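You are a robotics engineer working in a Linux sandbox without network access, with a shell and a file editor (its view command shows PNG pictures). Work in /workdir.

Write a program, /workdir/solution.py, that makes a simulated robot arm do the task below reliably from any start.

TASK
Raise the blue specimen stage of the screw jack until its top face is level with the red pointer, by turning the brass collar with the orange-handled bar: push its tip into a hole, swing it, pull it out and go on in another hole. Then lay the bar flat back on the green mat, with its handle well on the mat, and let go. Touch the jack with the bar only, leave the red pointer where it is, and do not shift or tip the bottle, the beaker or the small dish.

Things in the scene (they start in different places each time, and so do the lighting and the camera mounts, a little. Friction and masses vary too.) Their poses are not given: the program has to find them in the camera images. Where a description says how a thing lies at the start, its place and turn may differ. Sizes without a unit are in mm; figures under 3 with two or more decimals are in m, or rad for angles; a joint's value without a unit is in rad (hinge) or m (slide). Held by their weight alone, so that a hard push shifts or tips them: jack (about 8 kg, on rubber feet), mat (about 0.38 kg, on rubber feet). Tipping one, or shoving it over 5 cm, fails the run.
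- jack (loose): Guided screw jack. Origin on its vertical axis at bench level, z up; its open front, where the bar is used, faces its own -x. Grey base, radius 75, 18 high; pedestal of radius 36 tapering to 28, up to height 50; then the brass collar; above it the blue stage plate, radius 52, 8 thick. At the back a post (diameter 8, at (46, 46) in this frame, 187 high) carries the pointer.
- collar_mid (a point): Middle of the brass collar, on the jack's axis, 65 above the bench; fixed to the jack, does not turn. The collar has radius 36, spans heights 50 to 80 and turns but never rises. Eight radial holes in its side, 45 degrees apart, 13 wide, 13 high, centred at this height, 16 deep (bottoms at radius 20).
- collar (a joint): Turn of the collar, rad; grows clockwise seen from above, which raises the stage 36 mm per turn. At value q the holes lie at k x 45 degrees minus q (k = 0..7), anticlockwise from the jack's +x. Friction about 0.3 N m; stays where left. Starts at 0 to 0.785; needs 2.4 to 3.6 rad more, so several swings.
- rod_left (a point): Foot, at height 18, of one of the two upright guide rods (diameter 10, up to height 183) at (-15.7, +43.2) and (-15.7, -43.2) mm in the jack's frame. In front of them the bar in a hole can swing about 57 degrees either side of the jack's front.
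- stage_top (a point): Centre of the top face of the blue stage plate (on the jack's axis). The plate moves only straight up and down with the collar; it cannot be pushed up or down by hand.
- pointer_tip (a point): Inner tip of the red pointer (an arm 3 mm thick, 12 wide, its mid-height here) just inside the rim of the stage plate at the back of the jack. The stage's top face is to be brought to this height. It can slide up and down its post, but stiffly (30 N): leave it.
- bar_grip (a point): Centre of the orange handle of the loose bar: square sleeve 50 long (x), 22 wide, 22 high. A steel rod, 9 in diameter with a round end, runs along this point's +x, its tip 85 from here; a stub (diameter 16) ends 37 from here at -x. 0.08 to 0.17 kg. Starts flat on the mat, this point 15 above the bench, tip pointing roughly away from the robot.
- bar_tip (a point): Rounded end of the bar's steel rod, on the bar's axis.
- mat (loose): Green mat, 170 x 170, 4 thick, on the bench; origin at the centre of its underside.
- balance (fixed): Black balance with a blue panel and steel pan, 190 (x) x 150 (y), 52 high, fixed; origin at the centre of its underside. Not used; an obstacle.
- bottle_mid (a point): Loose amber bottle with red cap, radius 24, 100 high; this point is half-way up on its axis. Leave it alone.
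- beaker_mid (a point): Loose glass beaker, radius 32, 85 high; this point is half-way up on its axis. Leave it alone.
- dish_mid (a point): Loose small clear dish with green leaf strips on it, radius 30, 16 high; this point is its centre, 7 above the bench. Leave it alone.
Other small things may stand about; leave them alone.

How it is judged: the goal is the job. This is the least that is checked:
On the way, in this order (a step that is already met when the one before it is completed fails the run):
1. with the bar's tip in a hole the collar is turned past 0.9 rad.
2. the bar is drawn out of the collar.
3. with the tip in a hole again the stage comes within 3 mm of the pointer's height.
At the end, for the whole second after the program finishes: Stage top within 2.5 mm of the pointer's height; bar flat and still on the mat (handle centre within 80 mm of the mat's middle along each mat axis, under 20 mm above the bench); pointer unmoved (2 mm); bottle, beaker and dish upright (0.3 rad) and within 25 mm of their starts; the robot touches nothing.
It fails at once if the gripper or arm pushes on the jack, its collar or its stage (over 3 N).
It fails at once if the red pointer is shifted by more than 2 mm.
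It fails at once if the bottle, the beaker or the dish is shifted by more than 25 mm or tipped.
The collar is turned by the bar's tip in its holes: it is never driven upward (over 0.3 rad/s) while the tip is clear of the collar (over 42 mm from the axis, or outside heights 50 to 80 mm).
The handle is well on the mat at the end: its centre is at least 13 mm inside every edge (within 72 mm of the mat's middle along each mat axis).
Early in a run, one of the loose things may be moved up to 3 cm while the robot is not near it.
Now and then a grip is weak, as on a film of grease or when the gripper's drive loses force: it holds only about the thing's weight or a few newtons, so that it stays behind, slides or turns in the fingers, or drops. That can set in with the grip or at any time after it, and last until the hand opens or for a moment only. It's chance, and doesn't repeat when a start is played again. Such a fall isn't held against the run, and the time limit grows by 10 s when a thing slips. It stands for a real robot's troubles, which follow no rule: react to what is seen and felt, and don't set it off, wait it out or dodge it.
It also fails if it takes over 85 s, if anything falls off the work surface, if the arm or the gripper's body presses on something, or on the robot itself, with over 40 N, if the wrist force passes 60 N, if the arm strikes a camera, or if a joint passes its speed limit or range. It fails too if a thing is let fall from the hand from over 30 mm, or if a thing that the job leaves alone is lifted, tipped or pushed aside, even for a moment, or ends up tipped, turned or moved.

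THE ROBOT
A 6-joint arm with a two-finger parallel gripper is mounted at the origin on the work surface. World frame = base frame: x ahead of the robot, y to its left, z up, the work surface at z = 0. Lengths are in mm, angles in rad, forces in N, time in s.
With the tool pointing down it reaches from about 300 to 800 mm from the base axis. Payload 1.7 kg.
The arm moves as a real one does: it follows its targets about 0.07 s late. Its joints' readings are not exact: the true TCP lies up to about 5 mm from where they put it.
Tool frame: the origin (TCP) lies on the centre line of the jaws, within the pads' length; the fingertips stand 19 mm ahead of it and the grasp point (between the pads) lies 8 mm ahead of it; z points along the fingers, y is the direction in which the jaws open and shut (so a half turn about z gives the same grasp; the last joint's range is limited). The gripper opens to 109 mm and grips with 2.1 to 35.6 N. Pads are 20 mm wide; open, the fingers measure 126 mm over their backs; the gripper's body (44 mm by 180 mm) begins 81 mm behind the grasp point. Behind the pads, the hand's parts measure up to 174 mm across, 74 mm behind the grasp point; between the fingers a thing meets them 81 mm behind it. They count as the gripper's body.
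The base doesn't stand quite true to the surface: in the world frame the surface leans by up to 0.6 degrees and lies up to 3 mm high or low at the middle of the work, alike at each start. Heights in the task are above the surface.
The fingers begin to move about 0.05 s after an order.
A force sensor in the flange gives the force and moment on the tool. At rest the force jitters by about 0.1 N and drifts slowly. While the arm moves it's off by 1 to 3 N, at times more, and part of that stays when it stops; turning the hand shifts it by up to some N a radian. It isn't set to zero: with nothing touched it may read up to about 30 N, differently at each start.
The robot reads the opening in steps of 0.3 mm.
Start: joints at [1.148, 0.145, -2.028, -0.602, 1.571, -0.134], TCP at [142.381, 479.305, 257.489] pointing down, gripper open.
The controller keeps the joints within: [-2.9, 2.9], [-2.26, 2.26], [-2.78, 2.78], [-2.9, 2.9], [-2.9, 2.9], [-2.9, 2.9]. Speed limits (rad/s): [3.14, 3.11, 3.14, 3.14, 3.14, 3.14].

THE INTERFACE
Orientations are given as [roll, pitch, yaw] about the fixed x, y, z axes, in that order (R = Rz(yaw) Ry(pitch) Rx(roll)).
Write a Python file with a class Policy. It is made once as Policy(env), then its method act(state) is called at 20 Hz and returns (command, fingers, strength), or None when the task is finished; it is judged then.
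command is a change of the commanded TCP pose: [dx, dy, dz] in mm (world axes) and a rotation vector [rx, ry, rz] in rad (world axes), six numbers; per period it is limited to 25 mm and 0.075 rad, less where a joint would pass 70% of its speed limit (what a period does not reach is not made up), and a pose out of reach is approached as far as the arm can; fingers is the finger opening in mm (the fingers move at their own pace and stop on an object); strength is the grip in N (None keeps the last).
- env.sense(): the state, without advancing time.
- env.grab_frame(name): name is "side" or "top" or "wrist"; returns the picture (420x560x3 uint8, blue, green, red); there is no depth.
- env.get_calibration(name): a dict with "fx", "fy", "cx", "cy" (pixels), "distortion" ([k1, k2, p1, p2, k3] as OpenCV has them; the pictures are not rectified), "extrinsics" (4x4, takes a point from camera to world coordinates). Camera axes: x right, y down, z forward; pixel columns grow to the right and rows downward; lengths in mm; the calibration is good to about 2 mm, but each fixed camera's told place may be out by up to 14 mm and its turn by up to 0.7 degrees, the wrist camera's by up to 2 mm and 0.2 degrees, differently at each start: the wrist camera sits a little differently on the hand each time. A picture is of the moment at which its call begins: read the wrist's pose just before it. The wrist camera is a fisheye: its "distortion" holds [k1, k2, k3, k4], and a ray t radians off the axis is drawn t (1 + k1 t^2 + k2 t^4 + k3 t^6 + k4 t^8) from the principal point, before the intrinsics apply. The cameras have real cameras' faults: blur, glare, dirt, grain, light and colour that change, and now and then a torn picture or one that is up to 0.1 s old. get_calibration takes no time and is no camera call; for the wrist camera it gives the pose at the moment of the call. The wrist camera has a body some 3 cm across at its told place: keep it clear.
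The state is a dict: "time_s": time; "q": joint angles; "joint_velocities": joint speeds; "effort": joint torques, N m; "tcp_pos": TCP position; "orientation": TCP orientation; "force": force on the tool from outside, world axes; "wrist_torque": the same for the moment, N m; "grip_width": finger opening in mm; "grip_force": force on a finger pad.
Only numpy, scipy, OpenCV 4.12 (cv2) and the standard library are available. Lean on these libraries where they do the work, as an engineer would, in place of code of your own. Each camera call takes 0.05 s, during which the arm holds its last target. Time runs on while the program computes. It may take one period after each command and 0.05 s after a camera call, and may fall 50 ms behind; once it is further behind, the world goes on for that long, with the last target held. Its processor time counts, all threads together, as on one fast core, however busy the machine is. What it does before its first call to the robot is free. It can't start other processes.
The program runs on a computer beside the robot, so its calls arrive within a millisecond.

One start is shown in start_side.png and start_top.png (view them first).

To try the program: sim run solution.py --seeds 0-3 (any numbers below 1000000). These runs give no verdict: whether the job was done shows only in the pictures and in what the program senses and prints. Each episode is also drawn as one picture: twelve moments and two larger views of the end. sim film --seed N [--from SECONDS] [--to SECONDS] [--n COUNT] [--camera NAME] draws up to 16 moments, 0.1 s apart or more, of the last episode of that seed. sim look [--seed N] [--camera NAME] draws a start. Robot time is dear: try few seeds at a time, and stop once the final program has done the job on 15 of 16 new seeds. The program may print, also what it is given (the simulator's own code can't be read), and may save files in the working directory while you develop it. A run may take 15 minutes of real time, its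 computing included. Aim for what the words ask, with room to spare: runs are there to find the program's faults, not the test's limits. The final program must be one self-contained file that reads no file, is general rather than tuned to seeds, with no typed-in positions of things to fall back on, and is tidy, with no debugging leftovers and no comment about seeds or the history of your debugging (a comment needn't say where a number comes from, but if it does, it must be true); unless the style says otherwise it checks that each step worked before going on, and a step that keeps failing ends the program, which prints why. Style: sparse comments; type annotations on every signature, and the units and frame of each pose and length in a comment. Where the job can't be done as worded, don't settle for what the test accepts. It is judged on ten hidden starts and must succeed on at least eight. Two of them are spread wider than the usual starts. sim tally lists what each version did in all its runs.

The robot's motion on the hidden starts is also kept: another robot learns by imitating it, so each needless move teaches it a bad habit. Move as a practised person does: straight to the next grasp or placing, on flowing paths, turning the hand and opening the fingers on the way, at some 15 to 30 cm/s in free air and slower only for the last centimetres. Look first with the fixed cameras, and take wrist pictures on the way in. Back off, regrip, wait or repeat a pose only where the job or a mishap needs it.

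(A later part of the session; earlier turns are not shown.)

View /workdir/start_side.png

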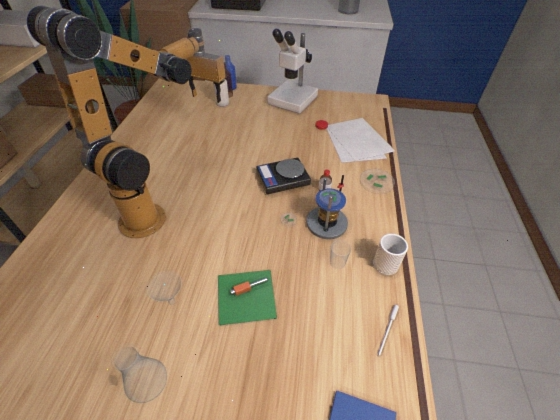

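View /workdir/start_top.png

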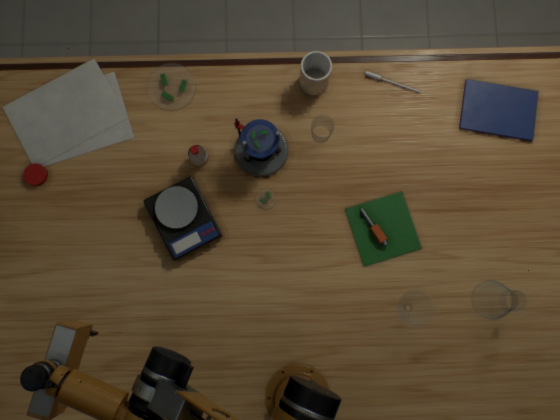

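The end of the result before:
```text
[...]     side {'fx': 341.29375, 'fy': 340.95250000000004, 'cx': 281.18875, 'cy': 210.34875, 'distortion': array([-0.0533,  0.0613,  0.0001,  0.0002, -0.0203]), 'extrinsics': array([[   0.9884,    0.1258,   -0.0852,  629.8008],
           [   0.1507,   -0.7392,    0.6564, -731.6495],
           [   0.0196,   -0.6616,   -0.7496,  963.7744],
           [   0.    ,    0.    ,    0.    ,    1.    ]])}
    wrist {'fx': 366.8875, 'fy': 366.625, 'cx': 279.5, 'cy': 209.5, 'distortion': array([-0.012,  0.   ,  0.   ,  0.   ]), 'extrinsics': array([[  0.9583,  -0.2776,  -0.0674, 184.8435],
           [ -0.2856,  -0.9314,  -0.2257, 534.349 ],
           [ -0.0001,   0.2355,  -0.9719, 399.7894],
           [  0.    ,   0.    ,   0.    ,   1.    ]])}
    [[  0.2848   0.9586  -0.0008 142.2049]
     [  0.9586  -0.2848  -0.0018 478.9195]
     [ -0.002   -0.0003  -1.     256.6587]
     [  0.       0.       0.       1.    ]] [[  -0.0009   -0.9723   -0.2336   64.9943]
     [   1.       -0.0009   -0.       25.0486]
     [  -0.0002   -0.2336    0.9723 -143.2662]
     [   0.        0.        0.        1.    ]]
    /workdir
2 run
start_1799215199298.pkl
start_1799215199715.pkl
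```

```bash
cd /workdir; cat > dev/p1.py <<'E'
import numpy as np, pickle, time, os
from scipy.spatial.transform import Rotation as R
np.set_printoptions(precision=4,suppress=True)
def ori(yaw,tilt,roll=0): return R.from_euler('z',yaw)*R.from_euler('y',-tilt)*R.from_euler('x',np.pi+roll)
class Policy:
    def __init__(s,env):
        s.env=env; s.g=None; s.log=[]; s.im=[]
    def act(s,st):
        s.st=st; s.log.append(st)
        if s.g is None:
            s.p=st['tcp_pos'].copy(); s.r=R.from_euler('xyz',st['orientation']); s.g=s.run()
        s.log[-1]=dict(st,cp=s.p.copy(),cr=s.r.as_matrix())
        return next(s.g,None)
    def mv(s,p,r,v=200,w=0.7):
        p0,r0=s.p.copy(),s.r; d=np.array(p)-p0; rv=(r*r0.inv()).as_rotvec()
        n=int(max(np.linalg.norm(d)/v,np.linalg.norm(rv)/w)*20*1.5)+2
        for i in range(1,n+1):
            u=i/n;u=u*u*(3-2*u)
            pn=p0+u*d; rn=R.from_rotvec(u*rv)*r0
            c=np.r_[pn-s.p,(rn*s.r.inv()).as_rotvec()]; s.p,s.r=pn,rn
            yield c,108,None
        for i in range(5): yield np.zeros(6),108,None
    def snap(s,n='wrist'):
        s.im.append((n,s.env.sense(),s.env.get_calibration(n),s.env.grab_frame(n)))
    def run(s):
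        s.snap('top');s.snap('side')
        for p,r in [((400,250,260),ori(.5,.3,.2)),((430,0,250),ori(0,.5)),((400,60,230),ori(-.5,.7)),((390,-20,200),ori(.3,.75)),((450,-230,160),ori(.5,.5)),((550,-100,300),ori(0,0))]:
            yield from s.mv(p,r); s.snap(); print(s.st['q'],s.st['tcp_pos']-s.p)
        pickle.dump((s.log,s.im),open('data/p1.pkl','wb'))
E
sim run dev/p1.py --seeds 1; ls pics
```

```text
seed 1: stopped at 7.77 s: the arm or the gripper's body pressed on something with over 40 N (7.77 s)
  peaks (forces smoothed over 0.04 s; joint_speed as a share of its limit): {'wrist_N': 4.68, 'joint_speed': 0.3}
  printed:
    [ 0.3054  0.0835 -2.396  -1.167   1.8245 -0.1909] [-0.0481  0.2126  0.6152]
    [-0.2026  0.2512 -2.699  -1.8744  1.6673 -0.1769] [0.2396 0.03   1.4815]
    [ 0.1936  0.6573 -2.7786 -2.4378  1.1443  0.5667] [4.5248 0.8154 1.1706]
seed 1 drawn, picture: /workdir/pics/film_3_1.png
1 run
film_3_1.png
look_1.png
look_2.png
look_3.png
look_4.png
look_5.png
look_6.png
look_7.png
look_8.png
```

View /workdir/pics/film_3_1.png

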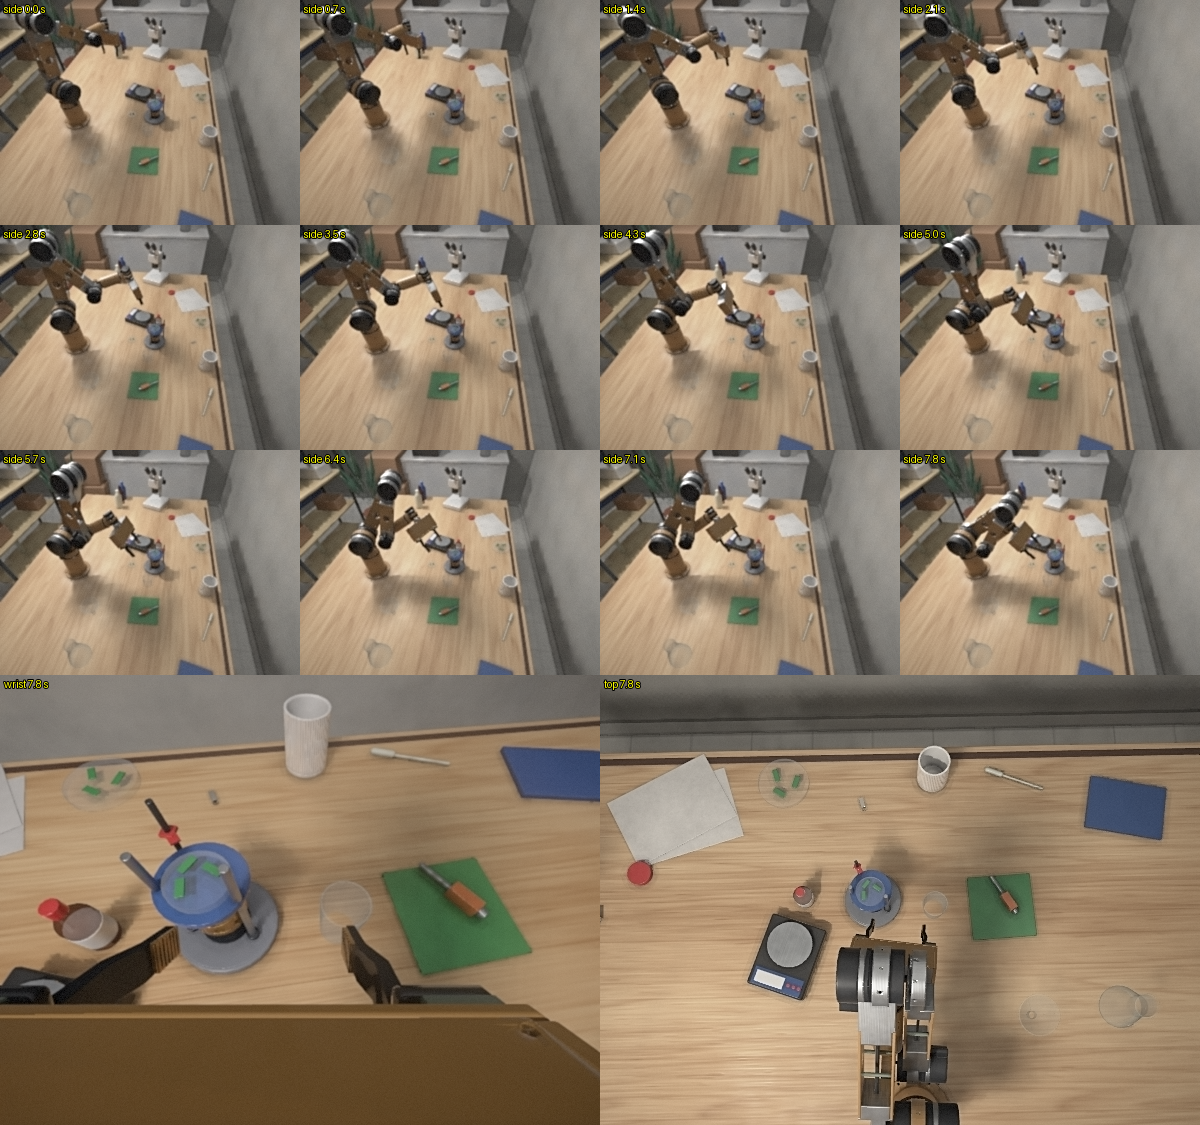

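```bash
cd /workdir; cat > dev/kin.py <<'E'
import numpy as np
from scipy.spatial.transform import Rotation as R
from scipy.optimize import least_squares
np.set_printoptions(precision=3,suppress=True)
def ori(yaw,tilt,roll=0): return R.from_euler('z',yaw)*R.from_euler('y',-tilt)*R.from_euler('x',np.pi+roll)
Q=np.array([[1.148,0.1456,-2.0291,-0.6019,1.5708,-0.134],[0.3054,0.0835,-2.396,-1.167,1.8245,-0.1909],[-0.2026,0.2512,-2.699,-1.8744,1.6673,-0.1769],[0.1936,0.6573,-2.7786,-2.4378,1.1443,0.5667]])
P=np.array([[142.2,478.9,256.66],[399.95,250.2,260.6],[430.24,0.03,251.5],[404.5,60.8,231.2]])
RR=[R.from_euler('xyz',[-3.1413,0.002,1.282]),ori(.5,.3,.2),ori(0,.5),ori(-.5,.7)]
def fk(q,k):
    d1,a2,a3,d4,l5,l6=k
    r1=R.from_euler('z',q[0]); r2=r1*R.from_euler('y',q[1]); r3=r2*R.from_euler('y',-q[2]); r4=r3*R.from_euler('y',q[3])
    r5=r4*R.from_euler('z',q[4]-np.pi/2); r6=r5*R.from_euler('y',np.pi/2)*R.from_euler('z',q[5]+np.pi)
    j2=np.array([0,0,d1]); j3=j2+r2.apply([0,0,a2]); j4=j3+r3.apply([0,0,a3])+r1.apply([0,d4,0]); j5=j4+r4.apply([0,0,l5]); p=j5+r6.apply([0,0,l6])
    return p,r6,(j3,j4,j5)
if __name__=='__main__':
    s=least_squares(lambda k:np.concatenate([fk(q,k)[0]-p for q,p in zip(Q,P)]),[250,400,300,67,200,200])
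    print(s.x,s.fun)
    for q,r in zip(Q,RR): print((fk(q,s.x)[1]*r.inv()).as_rotvec(),fk(q,s.x)[2])
E
python3 dev/kin.py
```

```text
[270.685 360.744 290.819  66.814 203.772 205.407] [ 0.006 -0.    -0.007  0.002  0.002  0.015 -0.009  0.007 -0.015  0.005
  0.     0.007]
[ 0. -0.  0.] (array([ 21.475,  47.73 , 627.612]), array([ 58.765, 293.447, 462.468]), array([142.375, 479.275, 462.059]))
[ 0.001 -0.001 -0.001] (array([ 28.695,   9.046, 630.172]), array([179.119, 126.525, 400.801]), array([367.015, 185.762, 452.851]))
[-0.    -0.004 -0.001] (array([ 87.835, -18.043, 620.107]), array([155.469,  36.273, 334.598]), array([331.115,   0.192, 431.396]))
[-0.002  0.002 -0.001] (array([216.29 ,  42.405, 556.266]), array([120.652,  91.74 , 277.952]), array([288.711, 124.689, 388.376]))
```

```bash
cd /workdir; mkdir -p looks; time (for s in $(seq 10 45); do f=$(sim look --seed $s --camera top | awk '{print $2}'); mv $f looks/top_$s.png; done); python3 -c "
import cv2,numpy as np
I=[cv2.imread(f'looks/top_{i}.png')[70:340,130:480] for i in range(10,46)]
cv2.imwrite('m.png',np.vstack([np.hstack(I[i:i+6]) for i in range(0,36,6)]))"
```

View /workdir/m.png

```text

real	5m8.541s
user	0m1.786s
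sys	0m1.315s
```

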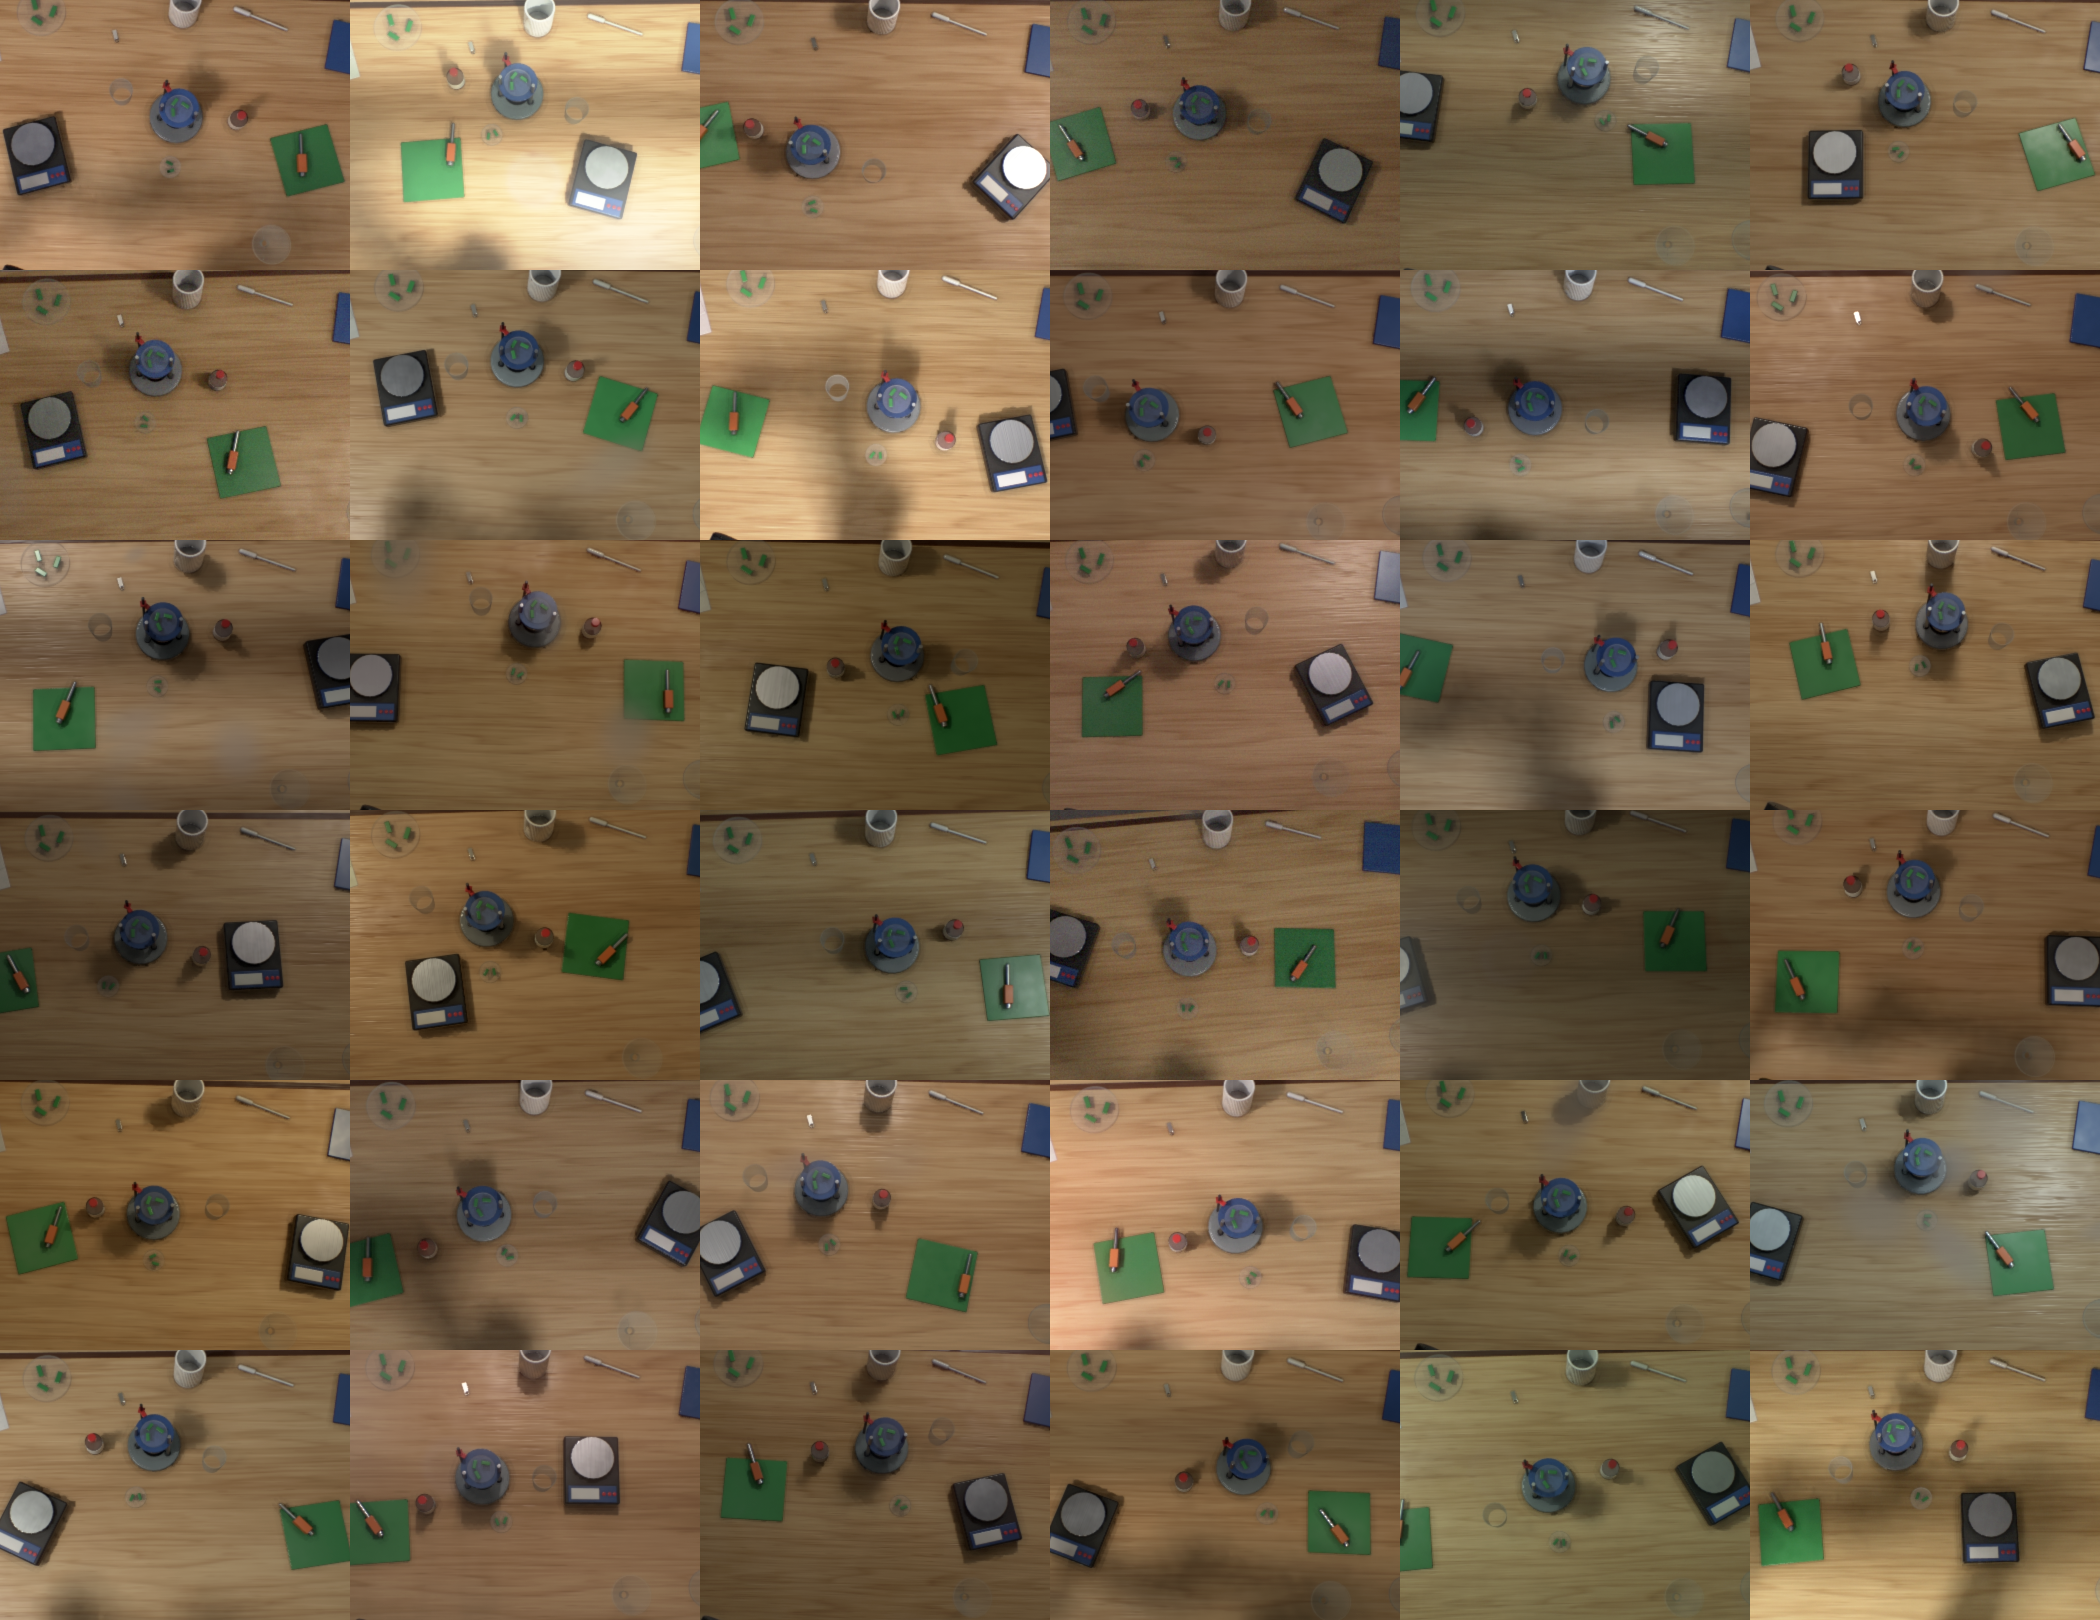

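```bash
cd /workdir; cat > dev/col.py <<'E'
import cv2,numpy as np,glob
out=[]
for s in [11,14,24,32,39,41]:
    im=cv2.imread(f'looks/top_{s}.png')
    f=cv2.GaussianBlur(im.astype(np.float32),(0,0),0.8)+6
    L=np.log(f); L-=np.median(L[100:330:4,60:500:4].reshape(-1,3),axis=0)
    b,g,r=L[...,0],L[...,1],L[...,2]
    ch=[b-r,g-r,g-(r+b)/2]
    out.append(np.hstack([im[70:340]]+[cv2.applyColorMap(np.clip(128+c*90,0,255).astype(np.uint8),cv2.COLORMAP_TURBO)[70:340] for c in ch]))
cv2.imwrite('m.png',np.vstack(out))
E
python3 dev/col.py
```

View /workdir/m.png

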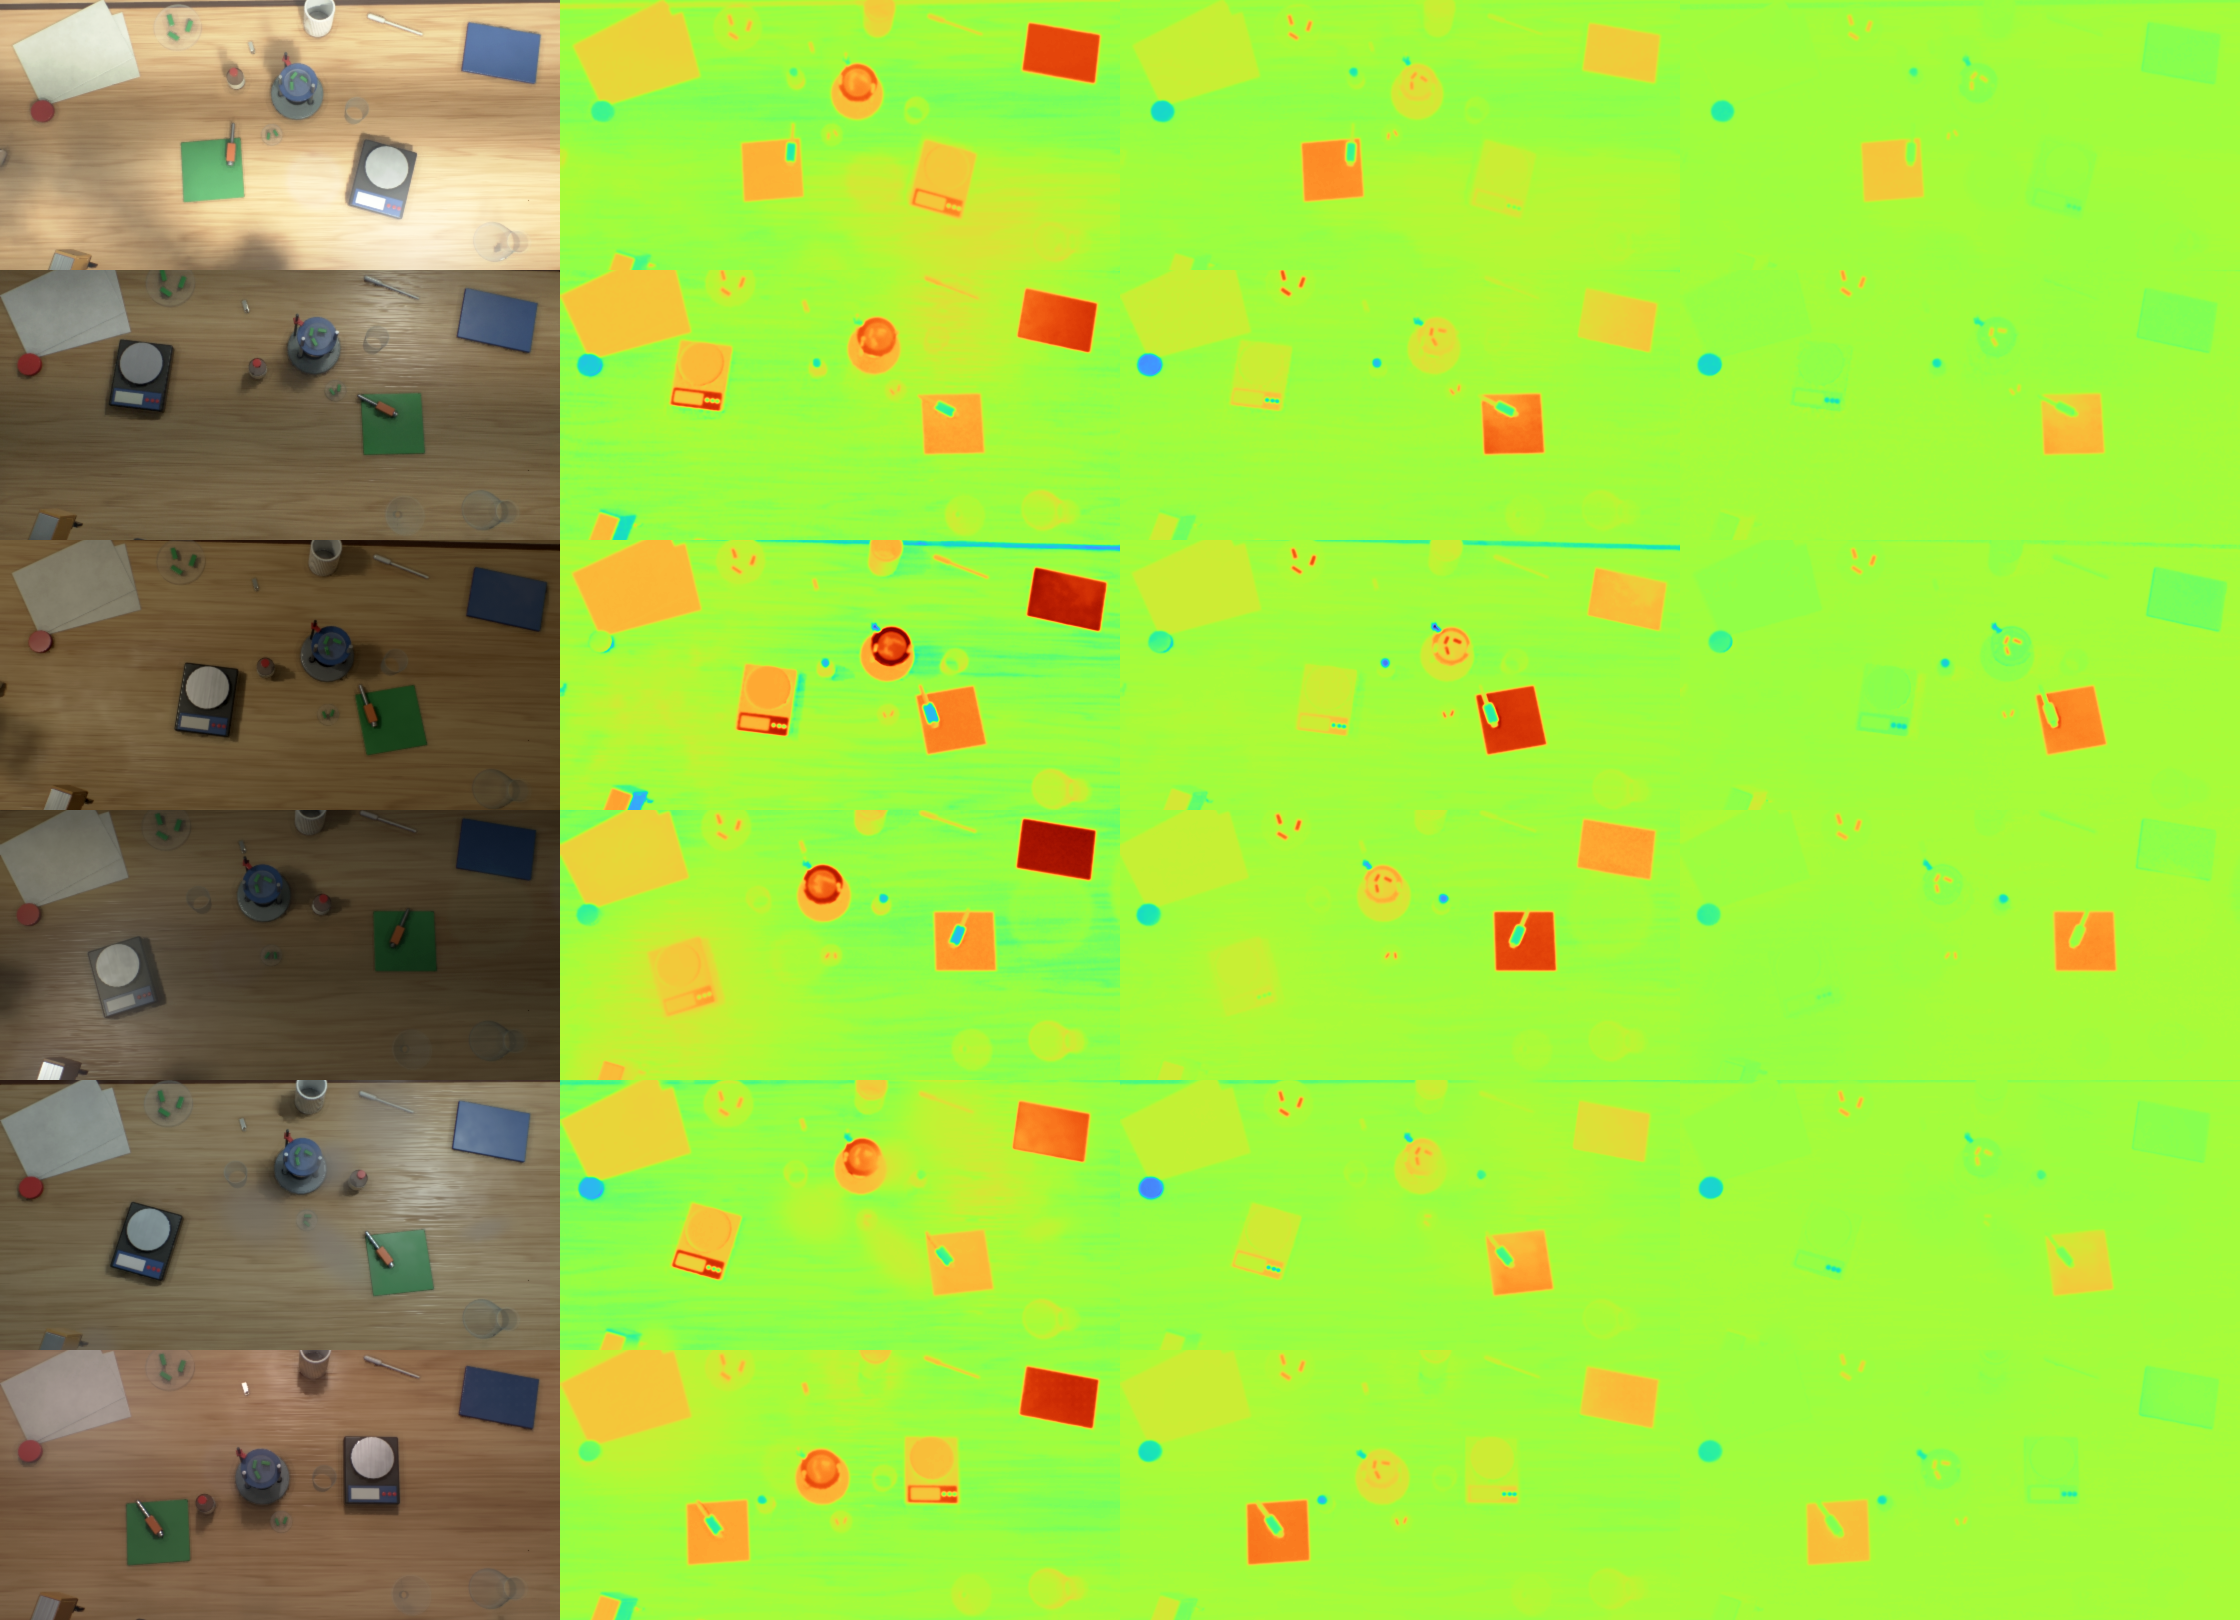

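```bash
cd /workdir; cat > dev/base.py <<'E'
from __future__ import annotations
import cv2
import numpy as np
from scipy.optimize import least_squares
from scipy.spatial.transform import Rotation
Array=np.ndarray
cv2.setNumThreads(1)

def heading(a): return np.array([np.cos(a), np.sin(a), 0.0])
def wrap(a,period=2*np.pi): return (a+period/2)%period-period/2
def hand_rotation(yaw,tilt): return Rotation.from_euler('xyz',[np.pi,-tilt,yaw])

class Shot:
    def __init__(self,image,cal,fisheye):
        self.image=image; self.fisheye=fisheye
        self.K=np.array([[cal['fx'],0,cal['cx']],[0,cal['fy'],cal['cy']],[0,0,1.]])
        self.dist=np.asarray(cal['distortion'],float)
        T=np.asarray(cal['extrinsics'],float); self.rot,self.eye=T[:3,:3],T[:3,3]
        b,g,r=cv2.split(cv2.log(cv2.GaussianBlur(image.astype(np.float32),(0,0),0.8)+6))
        self.blue=b-r; self.green=g-(r+b)/2; self.red=r-g; self.light=(r+g+b)/3
    def project(self,pts):
        c=(pts.reshape(-1,3)-self.eye)@self.rot
        rho=np.hypot(c[:,0],c[:,1])+1e-9
        if self.fisheye:
            t=np.arctan2(rho,c[:,2]); rad=t*np.polyval(np.r_[self.dist[::-1],1],t*t)
        else:
            t=rho/c[:,2]; rad=t*np.polyval(np.r_[self.dist[[4,1,0]],1],t*t)
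        uv=c[:,:2]*(rad/rho)[:,None]*self.K[[0,1],[0,1]]+self.K[:2,2]
        return uv.reshape(pts.shape[:-1]+(2,))
    def sample(self,ch,uv):
        m=uv.astype(np.float32).reshape(uv.shape[0],-1,2)
        return cv2.remap(ch,m,None,cv2.INTER_LINEAR,borderMode=cv2.BORDER_REPLICATE).reshape(uv.shape[:-1])
    def plan(self,centre,half,step):
        ax=np.arange(-half,half+step/2,step)
        g=np.stack(np.broadcast_arrays(ax[None,:],ax[:,None],0.),-1)+centre
        return g,self.project(g)

def find_mat(shot,centre,half,step):
    g,uv=shot.plan(centre,half,step)
    ch=shot.sample(shot.green,uv)
    k=int(60/step); sm=cv2.blur(ch,(k,k))
    base=np.median(shot.green[::8,::8]); top=sm.max()
    n,lab,stats,_=cv2.connectedComponentsWithStats((ch>(top+base)/2).astype(np.uint8))
    i=1+np.argmax(stats[1:,4])
    (x,y),(w,h),a=cv2.minAreaRect(g[lab==i][:,:2].astype(np.float32))
    return np.array([x,y,centre[2],np.radians(a)]),(w,h)

def find_bar(shot,centre,half,step):
    g,uv=shot.plan(centre,half,step)
    ch=shot.sample(shot.red,uv)
    ax=np.arange(-int(36/step),int(36/step)+1)*step; X,Y=np.meshgrid(ax,ax)
    best=(-1,)
    for a in np.arange(0,np.pi,np.pi/18):
        u=np.abs(X*np.cos(a)+Y*np.sin(a))-25; v=np.abs(-X*np.sin(a)+Y*np.cos(a))-12
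        d=np.maximum(u,v); ins=d<0; out=(d>1)&(d<9)
        k=(ins/ins.sum()-out/out.sum()).astype(np.float32)
        r=cv2.filter2D(ch,-1,k)
        _,m,_,(c,rw)=cv2.minMaxLoc(r)
        if m>best[0]: best=(m,g[rw,c],a)
    return best

def find_jack(shot,centre,half,step):
    g,uv=shot.plan(centre,half,step)
    ch=shot.sample(shot.blue,uv)
    ax=np.arange(-int(64/step),int(64/step)+1)*step; X,Y=np.meshgrid(ax,ax); Rr=np.hypot(X,Y); A=np.arctan2(Y,X)
    rs=[]
    for a in np.arange(4)*np.pi/2:
        sec=np.abs(wrap(A-a))<np.pi/4
        ins=sec&(Rr>40)&(Rr<52); out=sec&(Rr>54)&(Rr<64)
        rs.append(cv2.filter2D(ch,-1,(ins/ins.sum()-out/out.sum()).astype(np.float32)))
    r=np.min(rs,0)+np.mean(rs,0)
    _,m,_,(c,rw)=cv2.minMaxLoc(r); p=g[rw,c]
    cv2.circle(r,(c,rw),int(50/step),0,-1)
    ang=np.radians(np.arange(-25,116,1.)); rad=np.arange(54,72,2.)
    pts=p+np.stack(np.broadcast_arrays(np.cos(ang)[:,None]*rad,np.sin(ang)[:,None]*rad,17.),-1)
    red=cv2.GaussianBlur(-shot.sample(shot.green,shot.project(pts)).mean(1),(0,0),3).ravel()
    return p,ang[np.argmax(red)]-np.pi/4,m,r.max()
E
cat > dev/t1.py <<'E'
import sys,pickle,glob,time; sys.path.insert(0,'dev')
from base import *
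np.set_printoptions(precision=1,suppress=True)
cal=pickle.load(open(sorted(glob.glob('data/start*'))[0],'rb'))['top'][0]
for s in range(10,46):
    t=time.time()
    sh=Shot(cv2.imread(f'looks/top_{s}.png'),cal,False)
    m,wh=find_mat(sh,np.array([450,0,4.]),600,4)
    b=find_bar(sh,m[:3]+[0,0,18],120,3)
    j=find_jack(sh,np.array([550,0,130.]),360,4)
    print(s,m,np.array(wh),'bar %.2f'%b[0],b[1],int(np.degrees(b[2])),'jack',j[0],'%.0f rel %.0f  %.2f %.2f'%(np.degrees(j[1]),np.degrees(j[1]-np.arctan2(j[0][1],j[0][0])),j[2],j[3]),'%.3f'%(time.time()-t))
E
python3 dev/t1.py
```

```text
10 [ 491.1 -423.2    4.     0.3] [168.8 169.3] bar 0.75 [ 479.1 -402.2   22. ] 0 jack [602. -52. 130.] -13 rel -8  1.38 0.36 0.539
11 [453.2 207.7   4.    0.1] [166.4 166. ] bar 0.68 [501.2 156.7  22. ] 0 jack [670. -24. 130.] -15 rel -13  0.81 0.29 0.160
12 [542.7 431.2   4.    0.2] [171.7 170.7] bar 0.59 [545.7 443.2  22. ] 140 jack [502. 124. 130.] -13 rel -27  1.15 0.75 0.154
13 [525.  358.8   4.    0.3] [171.2 167.6] bar 0.53 [507.  367.8  22. ] 40 jack [610.  24. 130.] -6 rel -8  1.29 0.38 0.165
14 [ 506.  -297.6    4.     0. ] [171.3 170.7] bar 0.66 [ 545.  -273.6   22. ] 59 jack [718. -72. 130.] 12 rel 18  0.72 0.36 0.132
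15 [ 505.  -422.6    4.     0.3] [167.  171.4] bar 0.43 [ 517.  -473.6   22. ] 29 jack [650.  12. 130.] -17 rel -18  0.99 0.45 0.136
16 [ 397.5 -241.     4.     0.2] [170.3 171.3] bar 0.73 [ 400.5 -208.    22. ] 169 jack [654.  12. 130.] -2 rel -3  1.29 0.32 0.153
17 [ 536.7 -321.6    4.     1.3] [172.4 172.4] bar 0.93 [ 539.7 -342.6   22. ] 140 jack [678. -24. 130.] -6 rel -4  1.27 0.56 0.148
18 [503.8 348.6   4.    1.3] [167.7 169.2] bar 0.85 [500.8 342.6  22. ] 0 jack [ 550. -100.  130.] -12 rel -2  1.00 0.34 0.128
19 [ 542.4 -292.     4.     0.3] [169.8 170.8] bar 0.68 [ 551.4 -244.    22. ] 29 jack [518. 156. 130.] -16 rel -33  1.20 0.30 0.131
20 [534. 420.   4.  -0.] [168. 168.] bar 0.83 [555. 393.  22.] 150 jack [538.  60. 130.] 3 rel -3  1.29 0.57 0.123
21 [ 500.1 -347.7    4.     0.1] [170.4 169.3] bar 0.78 [ 542.1 -341.7   22. ] 40 jack [526. -48. 130.] -11 rel -6  1.15 0.32 0.120
22 [427.3 257.3   4.    0.1] [169.7 169.4] bar 0.81 [448.3 257.3  22. ] 160 jack [674. -12. 130.] 8 rel 9  1.24 0.43 0.123
23 [ 518.  -416.     4.     1.6] [168. 168.] bar 0.79 [ 491. -449.   22.] 0 jack [706. -76. 130.] -13 rel -7  0.83 0.34 0.118
24 [ 432.6 -290.3    4.     0.2] [169.6 169.2] bar 0.98 [ 447.6 -230.3   22. ] 20 jack [ 610. -108.  130.] -3 rel 7  1.59 0.36 0.107
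25 [462.9 263.5   4.    0. ] [168.5 165.4] bar 0.75 [510.9 254.5  22. ] 130 jack [666.  44. 130.] 17 rel 13  1.08 0.36 0.144
26 [570.9 396.6   4.    1.4] [167.9 167.9] bar 0.76 [537.9 426.6  22. ] 160 jack [ 578. -152.  130.] 8 rel 23  1.31 0.31 0.119
27 [584.  234.5   4.    0.3] [169.5 168.8] bar 0.79 [617.  228.5  22. ] 10 jack [702. -96. 130.] -8 rel -0  1.08 0.47 0.152
28 [443.8 421.2   4.    0.2] [166.4 164.9] bar 0.76 [446.8 376.2  22. ] 29 jack [570.  52. 130.] -17 rel -22  1.22 0.26 0.114
29 [ 556.9 -251.1    4.     1.4] [172.2 173.2] bar 0.92 [ 526.9 -278.1   22. ] 140 jack [618.  64. 130.] -7 rel -13  1.32 0.48 0.114
30 [ 440.3 -437.6    4.     0.1] [173.7 170.4] bar 0.44 [ 419.3 -416.6   22. ] 0 jack [550. -92. 130.] 4 rel 13  1.35 0.55 0.138
31 [ 524.  -276.     4.     1.6] [168. 164.] bar 0.85 [ 488. -258.   22.] 140 jack [538.  52. 130.] 5 rel -1  1.31 0.37 0.144
32 [ 572.  -334.     4.     1.6] [172. 172.] bar 0.87 [ 584. -310.   22.] 160 jack [694.  68. 130.] -1 rel -7  1.23 0.29 0.136
33 [446.  276.    4.    1.6] [168. 168.] bar 0.88 [431. 300.  22.] 29 jack [706. -16. 130.] -8 rel -7  1.35 0.52 0.128
34 [485.4 322.1   4.    0.3] [169.2 170.3] bar 0.78 [491.4 292.1  22. ] 160 jack [554.  12. 130.] 4 rel 3  1.21 0.27 0.139
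35 [392.6 386.8   4.    0.3] [170.3 169.8] bar 0.86 [398.6 380.8  22. ] 0 jack [554.  68. 130.] 19 rel 12  1.11 0.37 0.132
36 [ 389.3 -237.     4.     1.4] [168.8 170.1] bar 0.71 [ 365.3 -294.    22. ] 169 jack [622. 100. 130.] -3 rel -12  0.79 0.32 0.135
37 [404.1 215.6   4.    0.2] [168.7 167.9] bar 0.51 [428.1 254.6  22. ] 0 jack [522. -76. 130.] 5 rel 13  1.11 0.27 0.147
38 [458.  326.    4.    1.6] [164. 168.] bar 0.82 [473. 278.  22.] 130 jack [574.  -4. 130.] 3 rel 3  1.29 0.30 0.135
39 [ 424.6 -314.     4.     0.1] [167.6 167.6] bar 0.58 [ 439.6 -269.    22. ] 40 jack [686. -36. 130.] -5 rel -2  0.74 0.32 0.138
40 [ 421.7 -444.2    4.     0.2] [169.6 170.2] bar 0.71 [ 445.7 -402.2   22. ] 50 jack [666.  12. 130.] -14 rel -15  1.33 0.35 0.118
41 [416.6 356.9   4.    0.1] [170.9 170.7] bar 0.68 [434.6 365.9  22. ] 40 jack [570.  72. 130.] 12 rel 5  0.71 0.26 0.117
42 [538.9 289.8   4.    1.5] [171.8 172.4] bar 0.82 [586.9 283.8  22. ] 20 jack [658. -68. 130.] 2 rel 8  0.86 0.47 0.115
43 [ 454.5 -370.8    4.     1.5] [175.  173.5] bar 0.62 [ 418.5 -367.8   22. ] 40 jack [ 602. -100.  130.] 12 rel 21  1.48 0.32 0.134
44 [392.1 431.6   4.    0.1] [167.7 167. ] bar 0.52 [419.1 434.6  22. ] 0 jack [546.  28. 130.] 17 rel 14  1.20 0.39 0.132
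45 [417.7 321.6   4.    0.1] [169.9 169.7] bar 0.95 [450.7 333.6  22. ] 29 jack [670.  36. 130.] 12 rel 9  1.26 0.38 0.122
```

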